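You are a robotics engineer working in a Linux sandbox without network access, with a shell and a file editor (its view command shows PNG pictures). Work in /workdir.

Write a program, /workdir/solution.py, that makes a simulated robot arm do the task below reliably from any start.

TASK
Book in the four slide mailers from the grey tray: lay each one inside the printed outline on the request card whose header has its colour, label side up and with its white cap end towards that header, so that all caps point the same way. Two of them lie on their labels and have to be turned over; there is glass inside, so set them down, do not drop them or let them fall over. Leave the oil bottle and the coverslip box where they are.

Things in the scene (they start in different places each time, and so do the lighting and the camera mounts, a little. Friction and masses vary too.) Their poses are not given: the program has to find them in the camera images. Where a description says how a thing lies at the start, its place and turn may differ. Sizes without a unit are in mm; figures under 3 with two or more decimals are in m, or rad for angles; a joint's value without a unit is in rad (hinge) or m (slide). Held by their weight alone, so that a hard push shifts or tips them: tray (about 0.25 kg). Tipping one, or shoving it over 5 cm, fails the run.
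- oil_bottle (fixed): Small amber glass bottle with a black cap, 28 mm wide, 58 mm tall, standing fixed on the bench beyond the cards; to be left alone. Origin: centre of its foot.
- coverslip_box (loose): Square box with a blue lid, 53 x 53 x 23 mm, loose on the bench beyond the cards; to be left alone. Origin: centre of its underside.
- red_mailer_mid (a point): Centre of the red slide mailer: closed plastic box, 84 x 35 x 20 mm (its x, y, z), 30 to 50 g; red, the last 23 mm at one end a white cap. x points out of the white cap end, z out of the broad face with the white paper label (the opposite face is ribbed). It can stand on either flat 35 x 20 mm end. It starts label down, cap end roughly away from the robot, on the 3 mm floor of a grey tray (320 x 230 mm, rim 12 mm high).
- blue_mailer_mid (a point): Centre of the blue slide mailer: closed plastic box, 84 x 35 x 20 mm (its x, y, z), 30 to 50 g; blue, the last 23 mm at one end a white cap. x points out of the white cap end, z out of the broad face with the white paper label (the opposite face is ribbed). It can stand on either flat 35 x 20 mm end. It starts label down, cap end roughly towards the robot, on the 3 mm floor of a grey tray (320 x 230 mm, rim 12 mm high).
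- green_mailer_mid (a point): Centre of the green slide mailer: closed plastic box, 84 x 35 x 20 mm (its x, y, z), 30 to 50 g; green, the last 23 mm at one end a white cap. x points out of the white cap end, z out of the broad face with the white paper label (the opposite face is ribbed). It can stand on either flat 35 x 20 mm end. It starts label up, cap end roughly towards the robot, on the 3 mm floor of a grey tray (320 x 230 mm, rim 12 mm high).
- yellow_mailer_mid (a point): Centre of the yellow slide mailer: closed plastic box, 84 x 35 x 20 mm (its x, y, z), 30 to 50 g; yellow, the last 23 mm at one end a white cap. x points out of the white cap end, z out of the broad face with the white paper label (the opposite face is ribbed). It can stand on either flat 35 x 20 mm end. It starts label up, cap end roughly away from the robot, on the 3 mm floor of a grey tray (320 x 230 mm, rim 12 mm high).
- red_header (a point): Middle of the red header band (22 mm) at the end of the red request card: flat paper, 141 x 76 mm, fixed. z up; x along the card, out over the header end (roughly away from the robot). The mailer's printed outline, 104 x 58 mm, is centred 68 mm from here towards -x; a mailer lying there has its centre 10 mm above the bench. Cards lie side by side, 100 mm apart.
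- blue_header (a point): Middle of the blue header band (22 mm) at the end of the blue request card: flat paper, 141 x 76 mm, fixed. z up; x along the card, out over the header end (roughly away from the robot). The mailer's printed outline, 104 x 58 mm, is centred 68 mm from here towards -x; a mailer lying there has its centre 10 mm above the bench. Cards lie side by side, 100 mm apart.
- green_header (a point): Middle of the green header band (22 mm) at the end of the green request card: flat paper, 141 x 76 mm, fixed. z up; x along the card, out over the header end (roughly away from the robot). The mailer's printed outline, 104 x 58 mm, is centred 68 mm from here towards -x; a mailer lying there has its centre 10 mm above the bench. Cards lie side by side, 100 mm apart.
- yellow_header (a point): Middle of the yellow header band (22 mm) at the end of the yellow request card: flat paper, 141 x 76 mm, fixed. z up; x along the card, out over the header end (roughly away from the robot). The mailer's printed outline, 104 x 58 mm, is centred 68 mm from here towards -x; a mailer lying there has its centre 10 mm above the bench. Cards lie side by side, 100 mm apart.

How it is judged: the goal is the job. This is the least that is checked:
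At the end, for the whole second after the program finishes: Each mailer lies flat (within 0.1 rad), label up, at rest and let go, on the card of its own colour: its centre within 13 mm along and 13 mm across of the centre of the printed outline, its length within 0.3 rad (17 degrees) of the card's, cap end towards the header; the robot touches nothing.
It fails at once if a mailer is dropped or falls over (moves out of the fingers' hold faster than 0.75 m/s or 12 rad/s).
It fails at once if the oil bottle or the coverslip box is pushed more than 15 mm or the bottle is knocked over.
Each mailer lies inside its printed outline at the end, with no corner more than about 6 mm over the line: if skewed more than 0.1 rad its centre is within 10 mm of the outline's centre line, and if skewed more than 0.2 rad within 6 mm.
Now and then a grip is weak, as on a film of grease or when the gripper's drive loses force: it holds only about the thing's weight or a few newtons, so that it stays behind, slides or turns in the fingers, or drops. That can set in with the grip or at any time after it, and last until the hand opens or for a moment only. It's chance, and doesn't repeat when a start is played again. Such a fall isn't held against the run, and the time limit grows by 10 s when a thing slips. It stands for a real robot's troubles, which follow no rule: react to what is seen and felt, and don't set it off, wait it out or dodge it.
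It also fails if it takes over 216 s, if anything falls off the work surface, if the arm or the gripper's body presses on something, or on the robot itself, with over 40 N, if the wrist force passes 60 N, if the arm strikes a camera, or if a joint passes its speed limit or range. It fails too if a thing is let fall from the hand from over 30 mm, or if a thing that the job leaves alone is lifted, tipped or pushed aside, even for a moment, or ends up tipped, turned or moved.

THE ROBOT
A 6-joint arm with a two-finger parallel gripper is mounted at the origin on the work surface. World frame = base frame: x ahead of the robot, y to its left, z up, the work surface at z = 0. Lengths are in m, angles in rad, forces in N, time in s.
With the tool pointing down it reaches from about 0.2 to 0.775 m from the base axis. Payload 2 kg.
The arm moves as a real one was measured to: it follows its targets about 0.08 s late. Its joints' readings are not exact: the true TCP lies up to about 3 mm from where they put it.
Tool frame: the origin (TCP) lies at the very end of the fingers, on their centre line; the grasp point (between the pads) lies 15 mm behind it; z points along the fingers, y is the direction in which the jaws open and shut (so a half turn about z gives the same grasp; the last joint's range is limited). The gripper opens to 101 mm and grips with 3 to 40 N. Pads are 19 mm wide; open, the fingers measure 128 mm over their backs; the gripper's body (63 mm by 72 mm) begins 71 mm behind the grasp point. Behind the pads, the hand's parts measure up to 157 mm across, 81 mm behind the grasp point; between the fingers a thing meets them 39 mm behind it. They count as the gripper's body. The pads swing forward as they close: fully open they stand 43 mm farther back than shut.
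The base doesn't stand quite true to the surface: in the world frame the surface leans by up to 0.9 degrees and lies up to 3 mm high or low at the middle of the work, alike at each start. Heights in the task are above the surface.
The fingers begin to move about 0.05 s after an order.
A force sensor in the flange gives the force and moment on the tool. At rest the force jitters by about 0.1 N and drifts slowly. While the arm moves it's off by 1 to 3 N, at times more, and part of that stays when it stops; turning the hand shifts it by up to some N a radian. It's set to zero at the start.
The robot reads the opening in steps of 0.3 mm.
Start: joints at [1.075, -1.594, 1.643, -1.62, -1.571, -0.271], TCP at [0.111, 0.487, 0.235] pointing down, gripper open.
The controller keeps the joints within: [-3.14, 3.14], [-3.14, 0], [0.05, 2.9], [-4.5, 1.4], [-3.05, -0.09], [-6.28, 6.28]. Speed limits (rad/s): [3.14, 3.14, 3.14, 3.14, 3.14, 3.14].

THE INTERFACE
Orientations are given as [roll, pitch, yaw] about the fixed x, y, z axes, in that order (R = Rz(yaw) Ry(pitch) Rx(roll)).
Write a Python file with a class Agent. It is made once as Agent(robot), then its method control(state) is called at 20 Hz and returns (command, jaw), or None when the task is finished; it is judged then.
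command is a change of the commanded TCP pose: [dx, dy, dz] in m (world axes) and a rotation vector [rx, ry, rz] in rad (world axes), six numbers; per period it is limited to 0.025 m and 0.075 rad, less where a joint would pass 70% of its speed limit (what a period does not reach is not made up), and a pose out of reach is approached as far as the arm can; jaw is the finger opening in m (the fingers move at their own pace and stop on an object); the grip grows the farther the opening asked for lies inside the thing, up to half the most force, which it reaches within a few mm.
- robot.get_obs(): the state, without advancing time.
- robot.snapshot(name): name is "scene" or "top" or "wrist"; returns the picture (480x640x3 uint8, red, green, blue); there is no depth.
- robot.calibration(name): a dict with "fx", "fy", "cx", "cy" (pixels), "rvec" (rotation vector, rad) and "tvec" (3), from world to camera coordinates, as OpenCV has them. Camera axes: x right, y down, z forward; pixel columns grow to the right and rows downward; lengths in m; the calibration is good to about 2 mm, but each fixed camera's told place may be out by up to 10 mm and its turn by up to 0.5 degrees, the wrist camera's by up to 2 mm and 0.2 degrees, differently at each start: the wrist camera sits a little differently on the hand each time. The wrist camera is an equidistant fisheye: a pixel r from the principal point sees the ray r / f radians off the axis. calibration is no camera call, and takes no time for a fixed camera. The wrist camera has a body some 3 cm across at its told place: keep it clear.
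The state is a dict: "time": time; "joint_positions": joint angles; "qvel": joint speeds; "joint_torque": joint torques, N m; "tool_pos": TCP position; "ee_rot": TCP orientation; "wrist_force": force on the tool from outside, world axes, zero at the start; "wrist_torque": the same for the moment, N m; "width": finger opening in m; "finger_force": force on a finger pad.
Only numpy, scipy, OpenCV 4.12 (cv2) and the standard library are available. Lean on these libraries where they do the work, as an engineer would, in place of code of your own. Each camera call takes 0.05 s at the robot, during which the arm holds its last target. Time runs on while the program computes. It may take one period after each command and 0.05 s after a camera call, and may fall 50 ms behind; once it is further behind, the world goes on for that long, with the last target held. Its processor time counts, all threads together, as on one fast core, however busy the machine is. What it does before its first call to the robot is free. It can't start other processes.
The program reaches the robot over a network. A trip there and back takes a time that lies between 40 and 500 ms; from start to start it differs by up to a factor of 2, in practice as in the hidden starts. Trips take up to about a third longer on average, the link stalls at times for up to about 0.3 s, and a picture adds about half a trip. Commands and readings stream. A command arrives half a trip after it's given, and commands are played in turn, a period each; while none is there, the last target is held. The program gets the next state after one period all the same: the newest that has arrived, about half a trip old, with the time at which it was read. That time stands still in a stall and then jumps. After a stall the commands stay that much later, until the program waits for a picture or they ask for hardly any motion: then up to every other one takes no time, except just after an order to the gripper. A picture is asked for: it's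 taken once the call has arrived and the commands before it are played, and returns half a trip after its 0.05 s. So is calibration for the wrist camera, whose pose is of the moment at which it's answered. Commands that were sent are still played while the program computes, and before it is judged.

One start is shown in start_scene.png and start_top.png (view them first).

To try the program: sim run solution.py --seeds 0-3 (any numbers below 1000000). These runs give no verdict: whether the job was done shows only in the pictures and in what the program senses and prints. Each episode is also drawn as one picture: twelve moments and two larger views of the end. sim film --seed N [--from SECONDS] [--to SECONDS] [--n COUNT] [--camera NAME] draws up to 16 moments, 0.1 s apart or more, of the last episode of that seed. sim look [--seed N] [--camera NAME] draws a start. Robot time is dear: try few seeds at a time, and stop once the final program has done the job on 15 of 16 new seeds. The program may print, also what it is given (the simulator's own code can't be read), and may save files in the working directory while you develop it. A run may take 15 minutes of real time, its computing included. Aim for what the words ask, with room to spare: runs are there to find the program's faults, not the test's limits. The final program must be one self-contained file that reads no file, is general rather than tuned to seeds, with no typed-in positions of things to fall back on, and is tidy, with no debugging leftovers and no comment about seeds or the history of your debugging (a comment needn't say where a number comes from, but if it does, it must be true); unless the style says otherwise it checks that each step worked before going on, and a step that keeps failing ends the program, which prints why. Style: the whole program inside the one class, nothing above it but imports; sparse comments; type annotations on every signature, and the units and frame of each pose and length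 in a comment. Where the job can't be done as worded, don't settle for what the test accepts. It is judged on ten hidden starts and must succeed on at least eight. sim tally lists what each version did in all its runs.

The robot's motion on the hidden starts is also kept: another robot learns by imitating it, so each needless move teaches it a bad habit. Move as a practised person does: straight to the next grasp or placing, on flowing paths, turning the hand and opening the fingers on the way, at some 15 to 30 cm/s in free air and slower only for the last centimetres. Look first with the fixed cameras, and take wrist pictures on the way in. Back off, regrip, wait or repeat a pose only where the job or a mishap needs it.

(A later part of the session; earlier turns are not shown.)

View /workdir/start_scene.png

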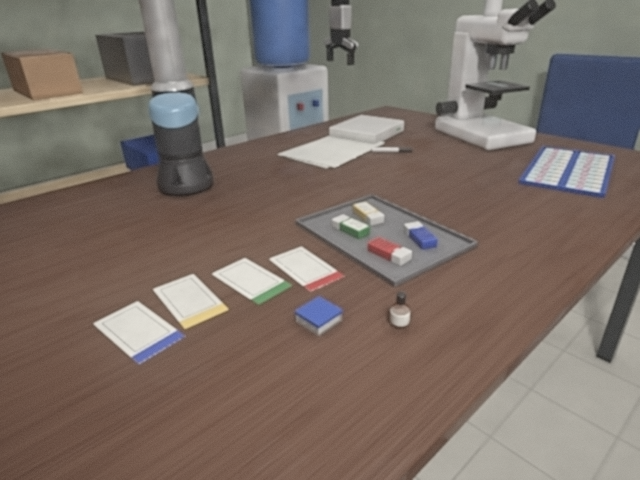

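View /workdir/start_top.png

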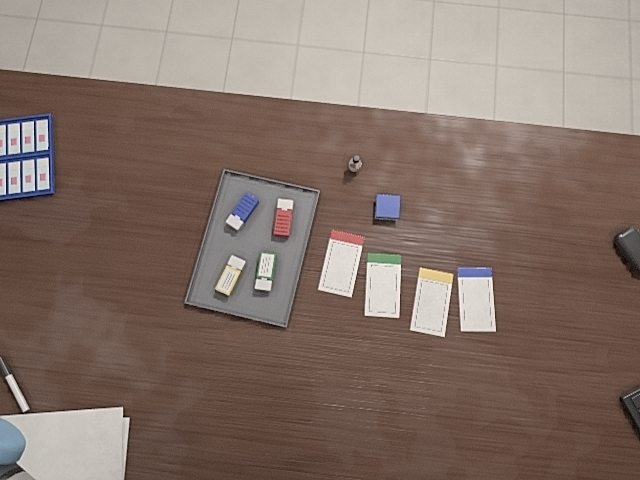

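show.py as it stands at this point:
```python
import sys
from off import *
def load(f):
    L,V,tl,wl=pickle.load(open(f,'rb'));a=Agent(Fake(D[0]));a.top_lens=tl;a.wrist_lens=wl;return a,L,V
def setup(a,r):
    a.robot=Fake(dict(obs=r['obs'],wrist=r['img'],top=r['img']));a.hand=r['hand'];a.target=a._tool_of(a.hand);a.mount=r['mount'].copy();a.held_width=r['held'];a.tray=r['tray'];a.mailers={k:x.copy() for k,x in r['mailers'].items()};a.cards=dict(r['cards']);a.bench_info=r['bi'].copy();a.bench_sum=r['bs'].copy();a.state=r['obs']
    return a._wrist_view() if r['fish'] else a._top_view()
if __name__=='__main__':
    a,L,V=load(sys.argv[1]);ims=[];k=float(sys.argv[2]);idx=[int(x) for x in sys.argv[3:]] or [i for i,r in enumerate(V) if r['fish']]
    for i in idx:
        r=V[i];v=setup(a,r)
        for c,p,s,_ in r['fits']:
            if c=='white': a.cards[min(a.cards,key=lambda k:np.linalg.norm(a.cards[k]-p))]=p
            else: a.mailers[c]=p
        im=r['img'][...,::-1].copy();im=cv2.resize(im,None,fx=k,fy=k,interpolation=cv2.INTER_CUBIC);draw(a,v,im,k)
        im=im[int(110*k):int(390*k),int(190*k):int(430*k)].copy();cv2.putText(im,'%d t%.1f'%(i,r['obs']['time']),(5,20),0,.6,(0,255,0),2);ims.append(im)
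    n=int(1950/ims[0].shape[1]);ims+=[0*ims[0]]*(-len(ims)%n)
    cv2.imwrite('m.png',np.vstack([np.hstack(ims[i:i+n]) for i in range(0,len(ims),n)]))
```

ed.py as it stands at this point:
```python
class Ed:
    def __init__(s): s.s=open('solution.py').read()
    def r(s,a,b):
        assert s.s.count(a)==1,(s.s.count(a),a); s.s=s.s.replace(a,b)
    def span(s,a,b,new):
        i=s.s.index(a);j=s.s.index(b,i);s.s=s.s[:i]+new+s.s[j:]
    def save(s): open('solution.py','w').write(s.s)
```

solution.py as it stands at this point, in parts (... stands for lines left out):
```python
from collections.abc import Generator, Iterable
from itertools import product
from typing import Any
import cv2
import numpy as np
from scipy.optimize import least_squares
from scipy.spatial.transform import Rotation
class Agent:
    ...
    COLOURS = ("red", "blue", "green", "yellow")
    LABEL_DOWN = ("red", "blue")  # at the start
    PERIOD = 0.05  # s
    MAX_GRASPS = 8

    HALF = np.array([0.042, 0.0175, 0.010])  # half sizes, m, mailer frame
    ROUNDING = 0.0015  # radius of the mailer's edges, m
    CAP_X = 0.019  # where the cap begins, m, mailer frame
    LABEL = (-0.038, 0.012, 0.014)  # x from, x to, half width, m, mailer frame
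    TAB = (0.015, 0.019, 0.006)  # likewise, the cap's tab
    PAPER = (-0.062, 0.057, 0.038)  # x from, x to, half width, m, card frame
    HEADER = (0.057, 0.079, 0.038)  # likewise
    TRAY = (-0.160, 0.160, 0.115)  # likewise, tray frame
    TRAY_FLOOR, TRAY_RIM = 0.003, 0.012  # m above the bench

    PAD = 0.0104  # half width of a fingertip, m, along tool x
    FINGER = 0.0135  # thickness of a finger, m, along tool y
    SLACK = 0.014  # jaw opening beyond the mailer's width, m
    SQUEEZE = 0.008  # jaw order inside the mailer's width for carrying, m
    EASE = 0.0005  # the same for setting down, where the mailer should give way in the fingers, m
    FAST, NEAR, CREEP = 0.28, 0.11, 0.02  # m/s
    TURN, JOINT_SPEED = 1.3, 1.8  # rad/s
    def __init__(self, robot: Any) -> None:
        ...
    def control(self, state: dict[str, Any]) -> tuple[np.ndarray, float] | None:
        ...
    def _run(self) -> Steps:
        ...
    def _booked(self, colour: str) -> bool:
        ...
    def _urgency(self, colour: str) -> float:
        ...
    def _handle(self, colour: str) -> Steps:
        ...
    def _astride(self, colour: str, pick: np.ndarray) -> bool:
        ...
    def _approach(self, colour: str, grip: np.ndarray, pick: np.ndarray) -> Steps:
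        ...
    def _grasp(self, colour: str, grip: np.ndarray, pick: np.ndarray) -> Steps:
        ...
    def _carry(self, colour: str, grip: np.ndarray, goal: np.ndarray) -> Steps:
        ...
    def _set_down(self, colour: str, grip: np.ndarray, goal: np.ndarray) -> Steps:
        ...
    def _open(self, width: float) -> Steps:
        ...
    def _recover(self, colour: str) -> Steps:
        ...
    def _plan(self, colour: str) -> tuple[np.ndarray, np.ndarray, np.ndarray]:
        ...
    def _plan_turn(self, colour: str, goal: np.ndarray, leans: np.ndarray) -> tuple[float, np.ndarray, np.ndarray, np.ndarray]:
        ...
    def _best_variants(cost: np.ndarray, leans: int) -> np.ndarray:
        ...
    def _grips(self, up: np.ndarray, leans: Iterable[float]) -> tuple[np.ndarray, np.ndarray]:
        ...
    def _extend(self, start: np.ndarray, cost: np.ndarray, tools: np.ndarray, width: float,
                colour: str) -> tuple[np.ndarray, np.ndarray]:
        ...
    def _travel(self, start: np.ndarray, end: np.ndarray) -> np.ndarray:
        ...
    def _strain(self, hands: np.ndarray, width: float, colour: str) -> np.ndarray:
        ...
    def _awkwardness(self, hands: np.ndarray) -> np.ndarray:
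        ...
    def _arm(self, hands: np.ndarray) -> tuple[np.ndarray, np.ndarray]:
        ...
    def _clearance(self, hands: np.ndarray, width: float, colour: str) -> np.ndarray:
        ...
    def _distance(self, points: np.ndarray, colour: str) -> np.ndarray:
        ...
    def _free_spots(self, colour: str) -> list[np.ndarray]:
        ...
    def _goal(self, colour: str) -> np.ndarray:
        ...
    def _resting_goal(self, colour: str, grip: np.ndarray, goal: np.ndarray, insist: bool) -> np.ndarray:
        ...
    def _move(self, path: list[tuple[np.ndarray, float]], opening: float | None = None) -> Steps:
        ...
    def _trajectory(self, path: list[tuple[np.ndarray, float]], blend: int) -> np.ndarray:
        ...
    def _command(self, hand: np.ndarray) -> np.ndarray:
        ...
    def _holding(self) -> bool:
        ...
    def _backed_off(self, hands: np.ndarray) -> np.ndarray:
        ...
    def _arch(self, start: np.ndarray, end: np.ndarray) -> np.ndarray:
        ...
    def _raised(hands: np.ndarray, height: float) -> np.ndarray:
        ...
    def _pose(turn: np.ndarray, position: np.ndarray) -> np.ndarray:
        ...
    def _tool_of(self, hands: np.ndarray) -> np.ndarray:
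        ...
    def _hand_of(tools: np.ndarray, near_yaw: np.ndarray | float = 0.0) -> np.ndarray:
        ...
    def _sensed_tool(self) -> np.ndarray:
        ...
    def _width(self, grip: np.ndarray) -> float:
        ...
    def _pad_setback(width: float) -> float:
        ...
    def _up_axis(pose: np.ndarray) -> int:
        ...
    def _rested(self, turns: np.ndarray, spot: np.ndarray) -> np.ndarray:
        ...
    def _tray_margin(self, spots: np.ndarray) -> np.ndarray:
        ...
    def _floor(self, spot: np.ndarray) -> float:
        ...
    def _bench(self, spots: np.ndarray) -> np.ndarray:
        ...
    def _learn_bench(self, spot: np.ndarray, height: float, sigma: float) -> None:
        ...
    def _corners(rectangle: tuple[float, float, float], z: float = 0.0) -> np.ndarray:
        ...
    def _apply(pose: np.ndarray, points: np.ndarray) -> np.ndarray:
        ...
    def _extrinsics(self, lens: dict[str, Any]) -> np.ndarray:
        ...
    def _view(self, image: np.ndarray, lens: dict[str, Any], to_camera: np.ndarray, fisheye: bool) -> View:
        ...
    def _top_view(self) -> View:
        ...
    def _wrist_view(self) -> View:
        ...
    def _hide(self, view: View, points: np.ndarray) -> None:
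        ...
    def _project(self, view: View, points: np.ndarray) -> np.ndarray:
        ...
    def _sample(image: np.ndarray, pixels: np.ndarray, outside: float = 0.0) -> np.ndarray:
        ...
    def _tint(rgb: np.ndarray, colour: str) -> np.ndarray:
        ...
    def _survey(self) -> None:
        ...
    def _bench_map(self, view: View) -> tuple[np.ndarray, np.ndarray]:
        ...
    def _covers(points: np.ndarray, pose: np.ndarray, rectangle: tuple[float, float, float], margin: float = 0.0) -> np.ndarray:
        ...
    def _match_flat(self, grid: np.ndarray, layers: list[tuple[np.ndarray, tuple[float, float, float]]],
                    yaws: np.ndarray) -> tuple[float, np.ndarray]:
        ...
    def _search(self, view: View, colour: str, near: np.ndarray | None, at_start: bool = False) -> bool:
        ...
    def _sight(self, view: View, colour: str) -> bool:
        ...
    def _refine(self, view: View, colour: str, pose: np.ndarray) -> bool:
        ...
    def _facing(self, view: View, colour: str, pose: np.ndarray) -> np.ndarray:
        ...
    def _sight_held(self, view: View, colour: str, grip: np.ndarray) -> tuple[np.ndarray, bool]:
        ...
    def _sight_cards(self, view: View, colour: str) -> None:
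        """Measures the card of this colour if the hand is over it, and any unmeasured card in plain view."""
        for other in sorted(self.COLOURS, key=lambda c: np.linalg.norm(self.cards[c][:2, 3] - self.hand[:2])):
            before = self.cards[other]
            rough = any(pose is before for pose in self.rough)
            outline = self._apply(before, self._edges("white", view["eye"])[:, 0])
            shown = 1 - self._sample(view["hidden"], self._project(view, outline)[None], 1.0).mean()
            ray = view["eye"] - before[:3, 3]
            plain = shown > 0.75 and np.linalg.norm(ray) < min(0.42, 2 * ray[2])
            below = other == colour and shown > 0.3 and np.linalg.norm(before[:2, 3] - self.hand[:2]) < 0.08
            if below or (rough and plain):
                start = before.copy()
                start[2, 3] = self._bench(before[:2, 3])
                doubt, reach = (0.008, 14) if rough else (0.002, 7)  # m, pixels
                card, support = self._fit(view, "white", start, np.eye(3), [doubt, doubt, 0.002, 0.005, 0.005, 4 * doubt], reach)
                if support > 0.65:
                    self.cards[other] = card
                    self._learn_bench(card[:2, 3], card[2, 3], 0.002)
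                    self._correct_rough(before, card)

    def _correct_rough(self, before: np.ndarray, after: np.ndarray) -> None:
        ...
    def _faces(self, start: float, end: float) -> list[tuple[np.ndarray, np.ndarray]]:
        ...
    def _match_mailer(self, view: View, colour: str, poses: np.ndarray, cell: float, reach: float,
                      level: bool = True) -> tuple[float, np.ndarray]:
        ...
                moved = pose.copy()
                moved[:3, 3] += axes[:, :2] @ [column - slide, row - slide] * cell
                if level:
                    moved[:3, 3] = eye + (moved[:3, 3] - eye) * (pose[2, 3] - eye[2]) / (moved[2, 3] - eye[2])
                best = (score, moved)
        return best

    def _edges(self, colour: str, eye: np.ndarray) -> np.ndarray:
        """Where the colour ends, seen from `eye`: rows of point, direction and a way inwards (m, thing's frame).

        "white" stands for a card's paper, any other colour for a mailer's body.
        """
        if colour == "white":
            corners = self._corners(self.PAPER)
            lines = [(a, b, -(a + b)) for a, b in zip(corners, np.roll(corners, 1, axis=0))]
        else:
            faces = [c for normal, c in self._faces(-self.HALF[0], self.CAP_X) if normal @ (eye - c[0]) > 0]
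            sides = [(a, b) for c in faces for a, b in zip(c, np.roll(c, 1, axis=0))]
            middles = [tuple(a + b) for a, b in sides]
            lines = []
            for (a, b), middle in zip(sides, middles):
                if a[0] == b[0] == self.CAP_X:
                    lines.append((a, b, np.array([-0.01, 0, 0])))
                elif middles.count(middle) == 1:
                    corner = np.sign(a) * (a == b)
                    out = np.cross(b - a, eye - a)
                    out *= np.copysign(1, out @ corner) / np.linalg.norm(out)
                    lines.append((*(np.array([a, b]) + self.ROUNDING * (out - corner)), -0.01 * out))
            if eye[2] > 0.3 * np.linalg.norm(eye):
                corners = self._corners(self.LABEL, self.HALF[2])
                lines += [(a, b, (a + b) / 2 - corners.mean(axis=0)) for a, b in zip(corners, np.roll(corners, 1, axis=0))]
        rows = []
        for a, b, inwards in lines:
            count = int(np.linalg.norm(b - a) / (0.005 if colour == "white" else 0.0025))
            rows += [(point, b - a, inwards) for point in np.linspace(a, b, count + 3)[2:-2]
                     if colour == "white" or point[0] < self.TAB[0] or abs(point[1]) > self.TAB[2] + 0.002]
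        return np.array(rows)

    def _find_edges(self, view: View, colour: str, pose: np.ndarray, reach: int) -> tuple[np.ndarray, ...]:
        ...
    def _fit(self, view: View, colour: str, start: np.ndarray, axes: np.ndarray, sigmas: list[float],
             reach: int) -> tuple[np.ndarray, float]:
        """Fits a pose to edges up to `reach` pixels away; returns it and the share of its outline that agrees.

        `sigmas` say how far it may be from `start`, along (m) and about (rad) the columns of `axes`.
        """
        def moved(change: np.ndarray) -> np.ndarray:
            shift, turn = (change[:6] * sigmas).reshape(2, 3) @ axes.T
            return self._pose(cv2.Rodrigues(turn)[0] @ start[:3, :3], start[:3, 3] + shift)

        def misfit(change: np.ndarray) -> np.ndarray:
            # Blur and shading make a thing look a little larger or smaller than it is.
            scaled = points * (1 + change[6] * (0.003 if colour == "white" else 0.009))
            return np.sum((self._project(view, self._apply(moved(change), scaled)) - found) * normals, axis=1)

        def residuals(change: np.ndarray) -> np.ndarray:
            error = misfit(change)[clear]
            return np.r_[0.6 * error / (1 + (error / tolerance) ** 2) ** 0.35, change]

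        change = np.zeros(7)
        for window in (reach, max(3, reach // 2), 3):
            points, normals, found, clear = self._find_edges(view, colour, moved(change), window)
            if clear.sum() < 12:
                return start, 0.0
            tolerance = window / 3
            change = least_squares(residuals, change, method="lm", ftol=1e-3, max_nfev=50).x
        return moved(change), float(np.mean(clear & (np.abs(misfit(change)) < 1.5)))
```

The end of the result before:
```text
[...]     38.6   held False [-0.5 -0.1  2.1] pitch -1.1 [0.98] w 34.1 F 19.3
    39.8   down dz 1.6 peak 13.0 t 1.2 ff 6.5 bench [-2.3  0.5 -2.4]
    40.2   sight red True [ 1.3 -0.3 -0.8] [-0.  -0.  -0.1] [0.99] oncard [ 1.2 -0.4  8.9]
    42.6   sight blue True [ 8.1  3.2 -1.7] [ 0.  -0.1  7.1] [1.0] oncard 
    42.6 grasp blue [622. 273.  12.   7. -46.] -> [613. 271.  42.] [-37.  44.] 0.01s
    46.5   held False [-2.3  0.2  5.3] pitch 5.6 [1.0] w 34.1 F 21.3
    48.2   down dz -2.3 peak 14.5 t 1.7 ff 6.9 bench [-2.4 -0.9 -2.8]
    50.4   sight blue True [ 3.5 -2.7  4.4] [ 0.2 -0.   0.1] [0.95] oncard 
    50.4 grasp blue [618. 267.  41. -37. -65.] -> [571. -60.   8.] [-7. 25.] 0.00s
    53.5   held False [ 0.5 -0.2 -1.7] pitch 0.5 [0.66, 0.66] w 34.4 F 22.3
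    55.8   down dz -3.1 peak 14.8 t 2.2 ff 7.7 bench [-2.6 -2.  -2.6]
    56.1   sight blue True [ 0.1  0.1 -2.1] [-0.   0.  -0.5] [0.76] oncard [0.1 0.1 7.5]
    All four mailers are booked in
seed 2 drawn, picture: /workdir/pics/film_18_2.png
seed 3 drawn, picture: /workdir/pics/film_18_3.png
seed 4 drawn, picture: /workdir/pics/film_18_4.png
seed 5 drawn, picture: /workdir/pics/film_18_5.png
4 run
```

```bash
cd /workdir; cat > show2.py <<'E'
from show import *
def panel(f,t,k=3):
    a,L,V=load(f'data/{f}.pkl');r=min([r for r in V if r['fish']],key=lambda r:abs(r['obs']['time']-t));v=setup(a,r)
    c,p,s,s0=[x for x in r['fits'] if x[0]!='white'][0]
    p,s=a._fit(v,c,s0,np.eye(3),[.003,.003,.003,.01,.01,.02],8)
    im=r['img'][...,::-1].copy();im=(255*(im/255)**.7).astype(np.uint8);im[v['hidden']>0,2]+=25;im=cv2.resize(im,None,fx=k,fy=k,interpolation=cv2.INTER_CUBIC)
    pts,n,found,clear=a._find_edges(v,c,p,3)
    for q,g,ok in zip(a._project(v,a._apply(p,pts)),found,clear):
        cv2.circle(im,tuple(((q+.5)*k).astype(int)),1,(0,255,255),-1);cv2.circle(im,tuple(((g+.5)*k).astype(int)),2,(0,255,0) if ok else (0,0,255),1)
    im=im[170*k:380*k,230*k:390*k].copy();cv2.putText(im,'%s %.1f %.2f'%(f,t,s),(5,20),0,.6,(0,255,0),2);return im
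if __name__=='__main__':
  ims=[panel(*x) for x in [('r43109',40.8),('r43109',44.3),('r43109',47.7),('r49386',44.2),('r49386',47.5),('r45431',46.5),('r45431',53.5),('r22530',25),('r10299',47.6),('r22530',45.7),('r49386',8.6),('r49386',27.8)]]
  cv2.imwrite('m.png',np.vstack([np.hstack(ims[i:i+4]) for i in range(0,12,4)]))
E
python3 show2.py
```

View /workdir/m.png

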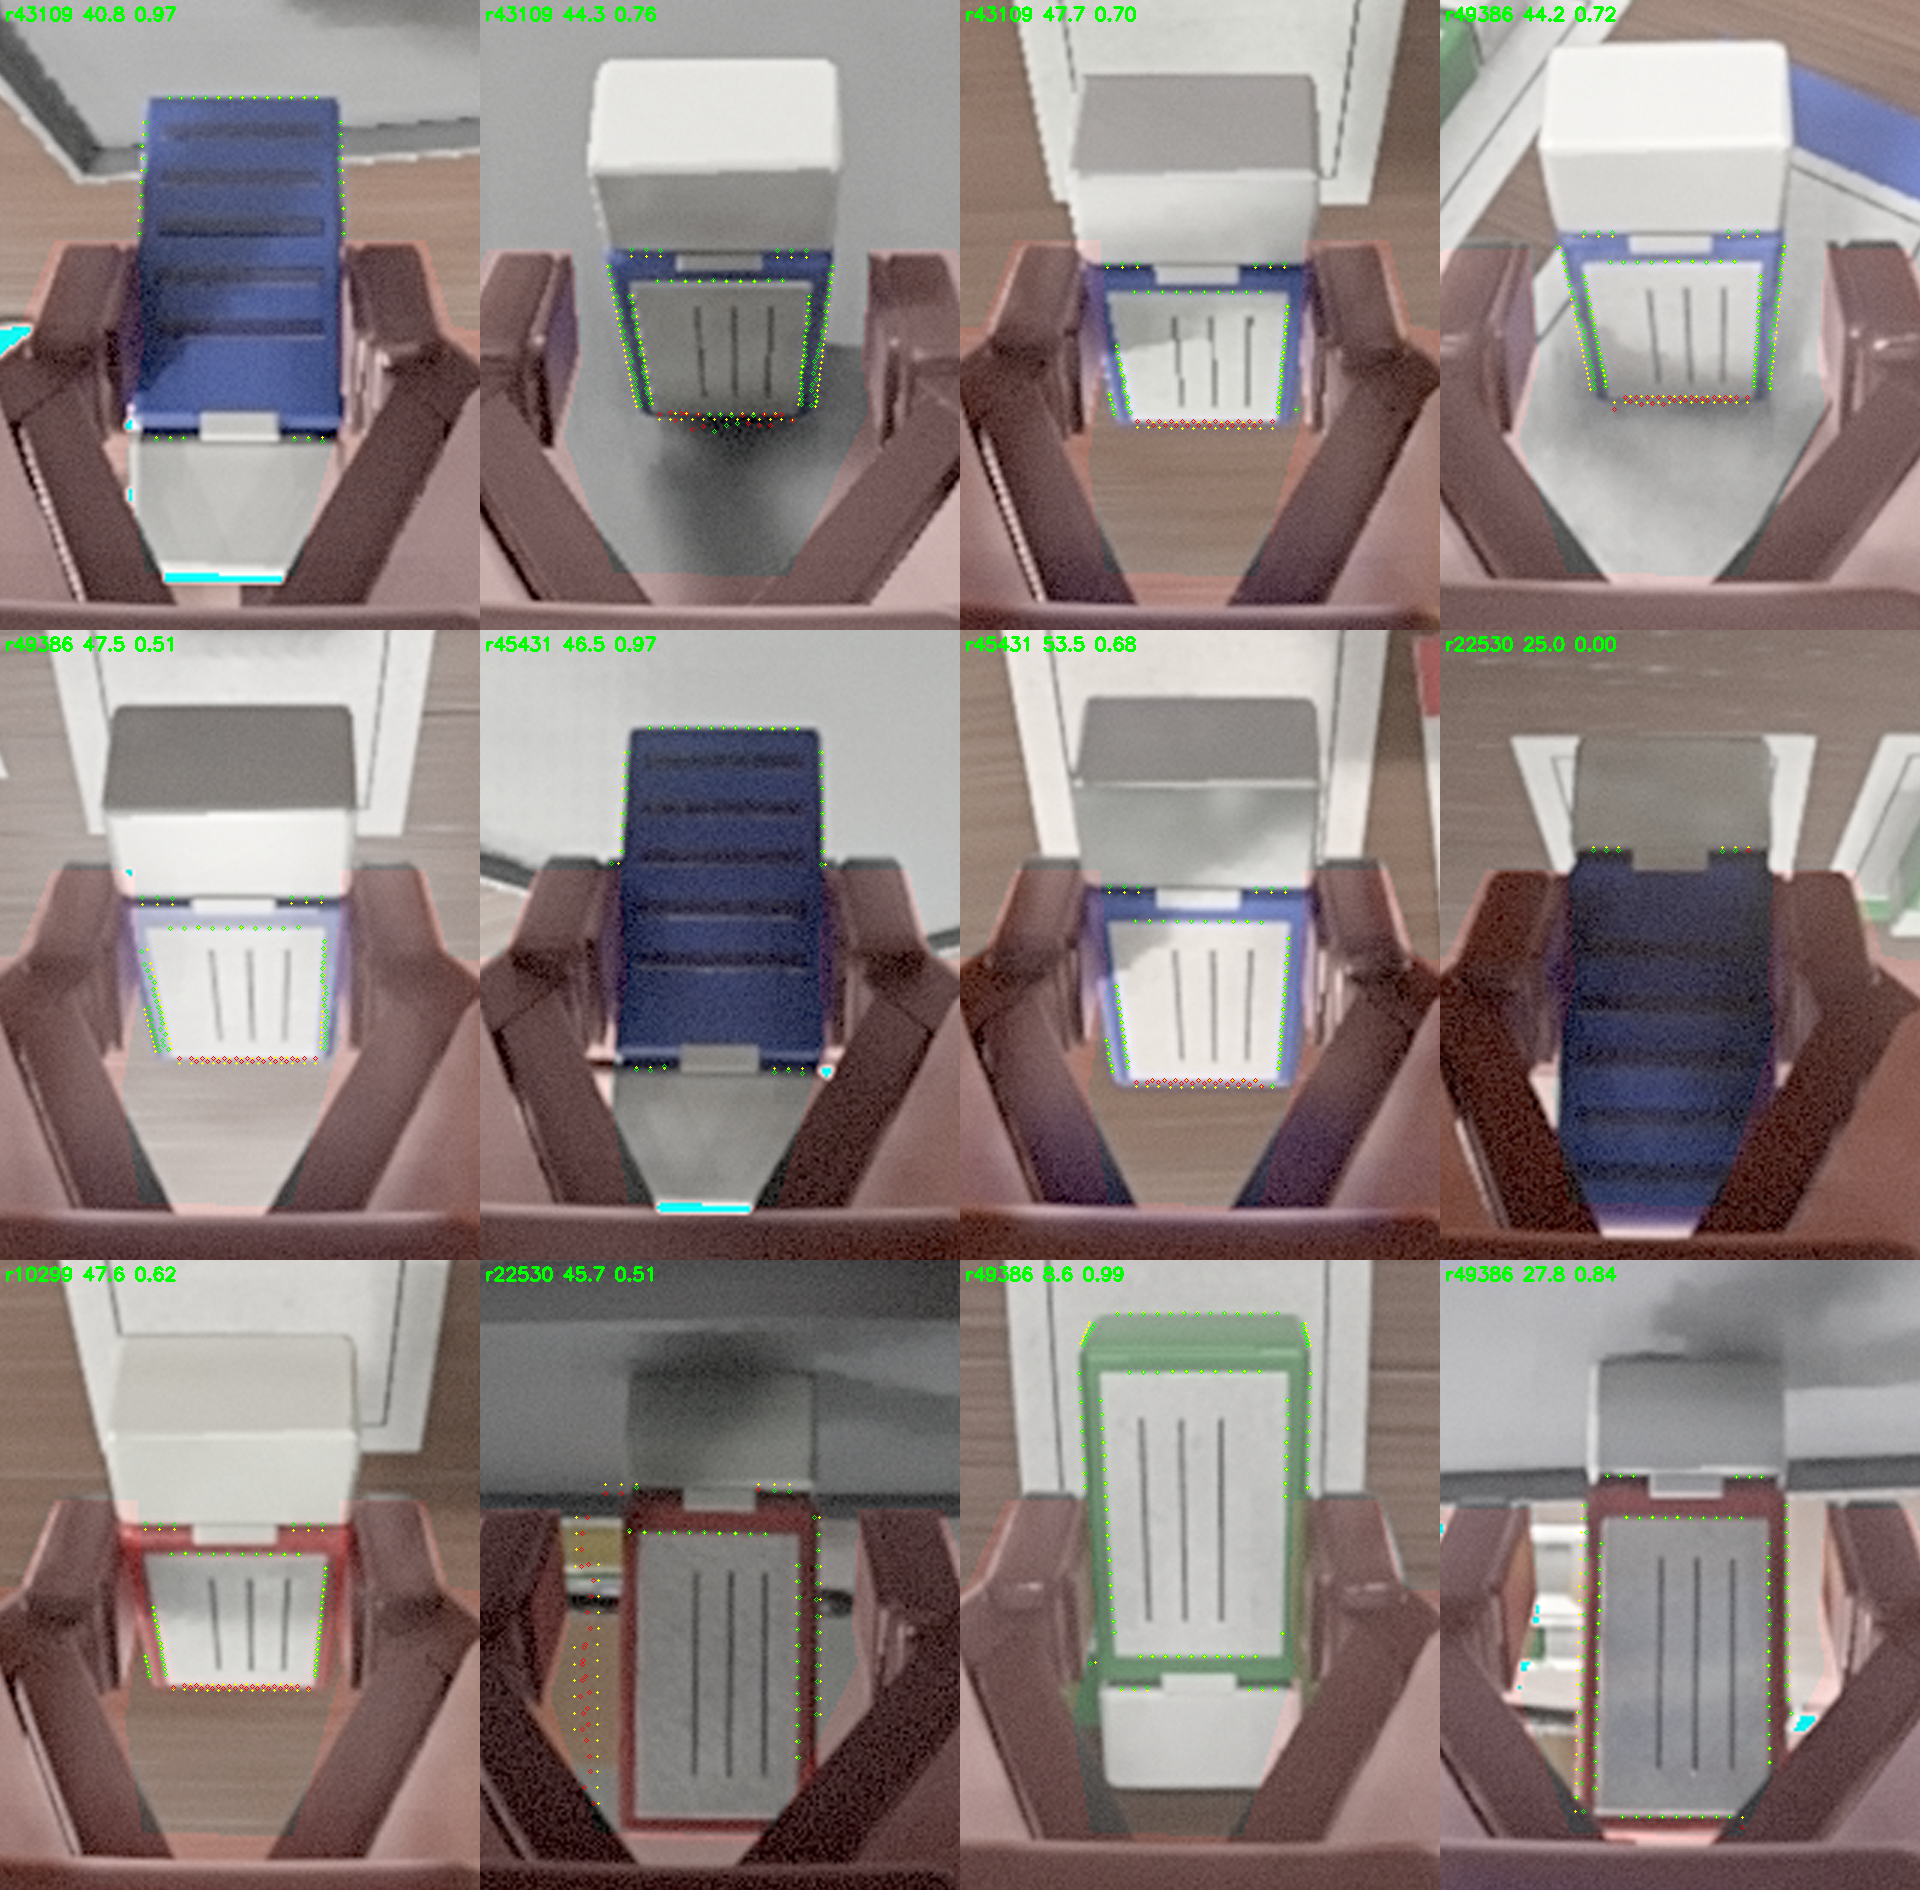

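```bash
cd /workdir; python3 - <<'E'
from ed import Ed
e=Ed()
e.r("CAP_X = 0.019 ","CAP_X = 0.0195 ")
e.r("TAB = (0.015, 0.019, 0.006)","TAB = (0.0155, 0.0195, 0.006)")
e.span("    def _edges","    def _fit(",'''    def _edges(self, colour: str, eye: np.ndarray) -> tuple[np.ndarray, np.ndarray]:
        """Edge points seen from `eye` as rows of point, direction and way outwards (m, thing's frame), and their kinds.

        The colour "white" stands for a card's paper, any other for a mailer.
        """
        def sides(corners: np.ndarray) -> list[tuple[np.ndarray, np.ndarray]]:
            return list(zip(corners, np.roll(corners, 1, axis=0)))

        lines = []
        if colour == "white":
            lines = [(a, b, a + b, "paper") for a, b in sides(self._corners(self.PAPER))]
        else:
            slant = eye / np.linalg.norm(eye)
            if slant[2] > 0.2:
                corners = self._corners(self.LABEL, self.HALF[2])
                lines = [(a, b, (a + b) / 2 - corners.mean(axis=0), "label") for a, b in sides(corners)]
            for kind, start, end in (("body", -self.HALF[0], self.CAP_X), ("cap", self.CAP_X, self.HALF[0])):
                shown = [side for normal, c in self._faces(start, end) if normal @ (eye - c[0]) > 0 for side in sides(c)]
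                middles = [tuple(a + b) for a, b in shown]
                for (a, b), middle in zip(shown, middles):
                    corner, crease = np.sign(a) * (a == b), middles.count(middle) > 1
                    if a[0] == b[0] == self.CAP_X:
                        lines += [(a, b, np.eye(3)[0], kind)] * (kind == "body")
                        continue
                    out = corner if crease else np.cross(b - a, eye - a)
                    out = out * np.copysign(1, out @ corner) / np.linalg.norm(out)
                    thin = 0 < slant[2] < 0.6 and corner[2] > 0 and corner @ slant < 0
                    if kind == "cap" or not (crease or thin):
                        lines.append((*(np.array([a, b]) + self.ROUNDING * (out - corner)), out, kind))
        rows, kinds = [], []
        for a, b, out, kind in lines:
            for point in np.linspace(a, b, int(np.linalg.norm(b - a) / (0.005 if kind == "paper" else 0.0025)) + 3)[2:-2]:
                if kind != "body" or point[0] < self.TAB[0] or abs(point[1]) > self.TAB[2] + 0.002:
                    rows.append((point, (b - a) / np.linalg.norm(b - a), out / np.linalg.norm(out)))
                    kinds.append(kind)
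        return np.array(rows), np.array(kinds)

    def _find_edges(self, view: View, colour: str, pose: np.ndarray, reach: int) -> tuple[np.ndarray, ...]:
        """For the model's edge points in view: the points, and their normals, places and clarity in the picture."""
        edges, kinds = self._edges(colour, self._apply(np.linalg.inv(pose), view["eye"]))
        points = edges[:, 0]
        pixels, along, outwards = (self._project(view, self._apply(pose, points + 0.001 * way))
                                   for way in (0, edges[:, 1], edges[:, 2]))
        normals = (along - pixels)[:, ::-1] * [1, -1]
        normals *= np.copysign(1, np.sum(normals * (outwards - pixels), axis=1, keepdims=True))
        normals /= np.linalg.norm(normals, axis=1, keepdims=True) + 1e-12
        offsets = np.arange(-reach - 4, reach + 4.1, 0.5)  # pixels
        probes = pixels[:, None] + offsets[:, None] * normals[:, None]
        hidden = self._sample(view["hidden"], probes, 1.0) > 0
        colours = cv2.blur(self._sample(view["image"], probes), (3, 1))
        tint, white = self._tint(colours, colour), np.log(self._tint(colours, "white") + 0.1)
        if colour == "white" and view["fisheye"]:
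            white = cv2.morphologyEx(white, cv2.MORPH_CLOSE, np.ones((1, 11), np.uint8))  # wipes the printed line
        fades, darkens = tint[:, 4:-12] - tint[:, 12:-4], white[:, 5:-11] - white[:, 11:-5]
        drop = np.select([kinds[:, None] == kind for kind in ("paper", "label", "body")],
                         [darkens, darkens - fades, fades], np.abs(darkens) * (reach < 6))
        drop *= ~(hidden[:, 4:-12] | hidden[:, 12:-4])
        index = np.argmax(drop * (1 - 0.4 * (offsets[8:-8] / reach) ** 2), axis=1)
        rows = np.arange(len(points))
        around = index[:, None] + 8 + np.arange(-4, 5)
        sharpness = np.linalg.norm(np.gradient(colours, axis=1), axis=2)[rows[:, None], around] ** 4 + 1e-9
        found = pixels + normals * (np.sum(sharpness * offsets[around], axis=1) / sharpness.sum(axis=1))[:, None]
        clear = drop[rows, index] > 0.12
        shown = ~hidden[:, len(offsets) // 2 - 6:len(offsets) // 2 + 7].any(axis=1) & (clear | (kinds != "cap"))
        return points[shown], normals[shown], found[shown], clear[shown]

''')
e.r('self._edges("white", view["eye"])[:, 0]','self._edges("white", view["eye"])[0][:, 0]')
e.r('''            if clear.sum() < 12:
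                return start, 0.0
''','''            if clear.sum() < 12:
                continue
''')
e.r('''        return moved(change), float(np.mean(clear''','''        if clear.sum() < 12:
            return start, 0.0
        return moved(change), float(np.mean(clear''')
e.r("max(3, reach // 2), 3):","int(np.clip(reach // 2, 3, 5)), 3):")
e.save()
E
cat > ev.py <<'E'
from show import *
from scipy.spatial.transform import Rotation as R
import collections
S=collections.defaultdict(list);I=np.linalg.inv
if len(sys.argv)>1: exec(sys.argv[1])
for f in sorted(glob.glob('data/r*.pkl')):
    a,L,V=load(f)
    for r in V:
        if not r['fish']: continue
        fs=[x for x in r['fits'] if x[0]!='white']
        if not fs: continue
        c=fs[0][0];v=setup(a,r);tilt=int(np.sign(round(r['hand'][4],1)))
        if r['held']:
            g=r['grip'];e=a.target@I(g);p,s=a._fit(v,c,e,a.target[:3,:3],[.01,.003,.01,.005,.2,.005],9);seen=I(a.target)@p
            pit=np.degrees(R.from_matrix(seen[:3,:3]@g[:3,:3]).as_rotvec()[1]);sh=(p-e)[:3,3];sh-=a.target[:3,1]*(sh@a.target[:3,1]);ray=e[:3,3]-v['eye'];ray/=np.linalg.norm(ray)
            S['held',tilt,a._up_axis(e)].append([pit,sh@ray*1e3,np.linalg.norm(np.cross(sh,ray))*1e3,s])
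        else:
            p,s=a._fit(v,c,fs[-1][1],np.eye(3),[.02,.02,.02,.005,.005,.3],5);ax=a._up_axis(p)
            z=-.002+.0095*(p[0,3]-.55)-.0033*(p[1,3]-.08)+.003*(a._tray_margin(p[:2,3])<0)+a.HALF[ax]
            ray=p[:3,3]-v['eye'];ray/=np.linalg.norm(ray)
            S['rest',c if ax else '',tilt,ax].append([(p[2,3]-z)*1e3,s])
        for x in r['fits']:
            if x[0]=='white':
                p,s=a._fit(v,'white',x[1],np.eye(3),[.02,.02,.02,.005,.005,.3],5)
                if not r['held'] or tilt==0: S['card',tilt].append([(p[2,3]-(-.002+.0095*(p[0,3]-.55)-.0033*(p[1,3]-.08)))*1e3,s])
np.set_printoptions(precision=2)
for k in sorted(S): x=np.array(S[k]);print(k,len(x),'mean',x.mean(0),'sd',x.std(0),'min',x.min(0),'max',x.max(0))
E
python3 ev.py; python3 show2.py
```

View /workdir/m.png

```text
('card', -1) 2 mean [0.25 0.24] sd [2.28 0.24] min [-2.03  0.  ] max [2.53 0.48]
('card', 0) 24 mean [-0.14  0.94] sd [1.16 0.08] min [-3.47  0.79] max [1.83 1.  ]
('card', 1) 2 mean [-0.27  0.92] sd [0.7  0.08] min [-0.97  0.85] max [0.42 1.  ]
('held', -1, 0) 7 mean [-0.17  0.64  0.59  0.97] sd [0.45 1.8  0.48 0.04] min [-0.94 -2.02  0.06  0.88] max [0.74 2.77 1.69 1.  ]
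('held', -1, 2) 7 mean [-1.29  0.52  0.36  0.94] sd [0.66 2.11 0.17 0.04] min [-2.22 -2.46  0.06  0.88] max [-0.27  2.98  0.58  1.  ]
('held', 0, 2) 12 mean [-0.46  2.49  0.52  0.93] sd [0.53 1.64 0.27 0.05] min [-1.34 -0.34  0.19  0.85] max [0.57 4.96 1.06 1.  ]
('held', 1, 0) 5 mean [3.15 4.24 0.92 0.99] sd [1.54 1.08 0.08 0.02] min [0.79 2.25 0.83 0.96] max [5.36 5.18 1.04 1.  ]
('held', 1, 2) 6 mean [-0.07  2.92  0.64  0.9 ] sd [2.35 2.58 0.42 0.05] min [-1.64  0.39  0.11  0.81] max [5.09 8.29 1.38 0.96]
('rest', '', -1, 0) 5 mean [-0.27  0.89] sd [1.73 0.04] min [-2.57  0.83] max [2.28 0.95]
('rest', '', 1, 0) 7 mean [-1.4   0.95] sd [1.26 0.06] min [-3.29  0.83] max [0.37 1.  ]
('rest', 'blue', -1, 2) 6 mean [0.26 0.95] sd [1.96 0.06] min [-2.31  0.82] max [3.16 1.  ]
('rest', 'blue', 1, 2) 6 mean [-3.54  0.9 ] sd [1.33 0.09] min [-5.21  0.73] max [-2.02  1.  ]
('rest', 'green', 0, 2) 12 mean [-2.49  0.96] sd [1.22 0.02] min [-4.89  0.91] max [-0.42  1.  ]
('rest', 'red', -1, 2) 6 mean [-1.76  0.95] sd [1.68 0.04] min [-3.32  0.89] max [1.23 0.99]
('rest', 'red', 1, 2) 6 mean [-3.43  0.97] sd [1.34 0.06] min [-5.38  0.85] max [-1.76  1.  ]
('rest', 'yellow', 0, 2) 14 mean [-2.66  0.93] sd [1.28 0.09] min [-4.57  0.63] max [-0.33  1.  ]
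```

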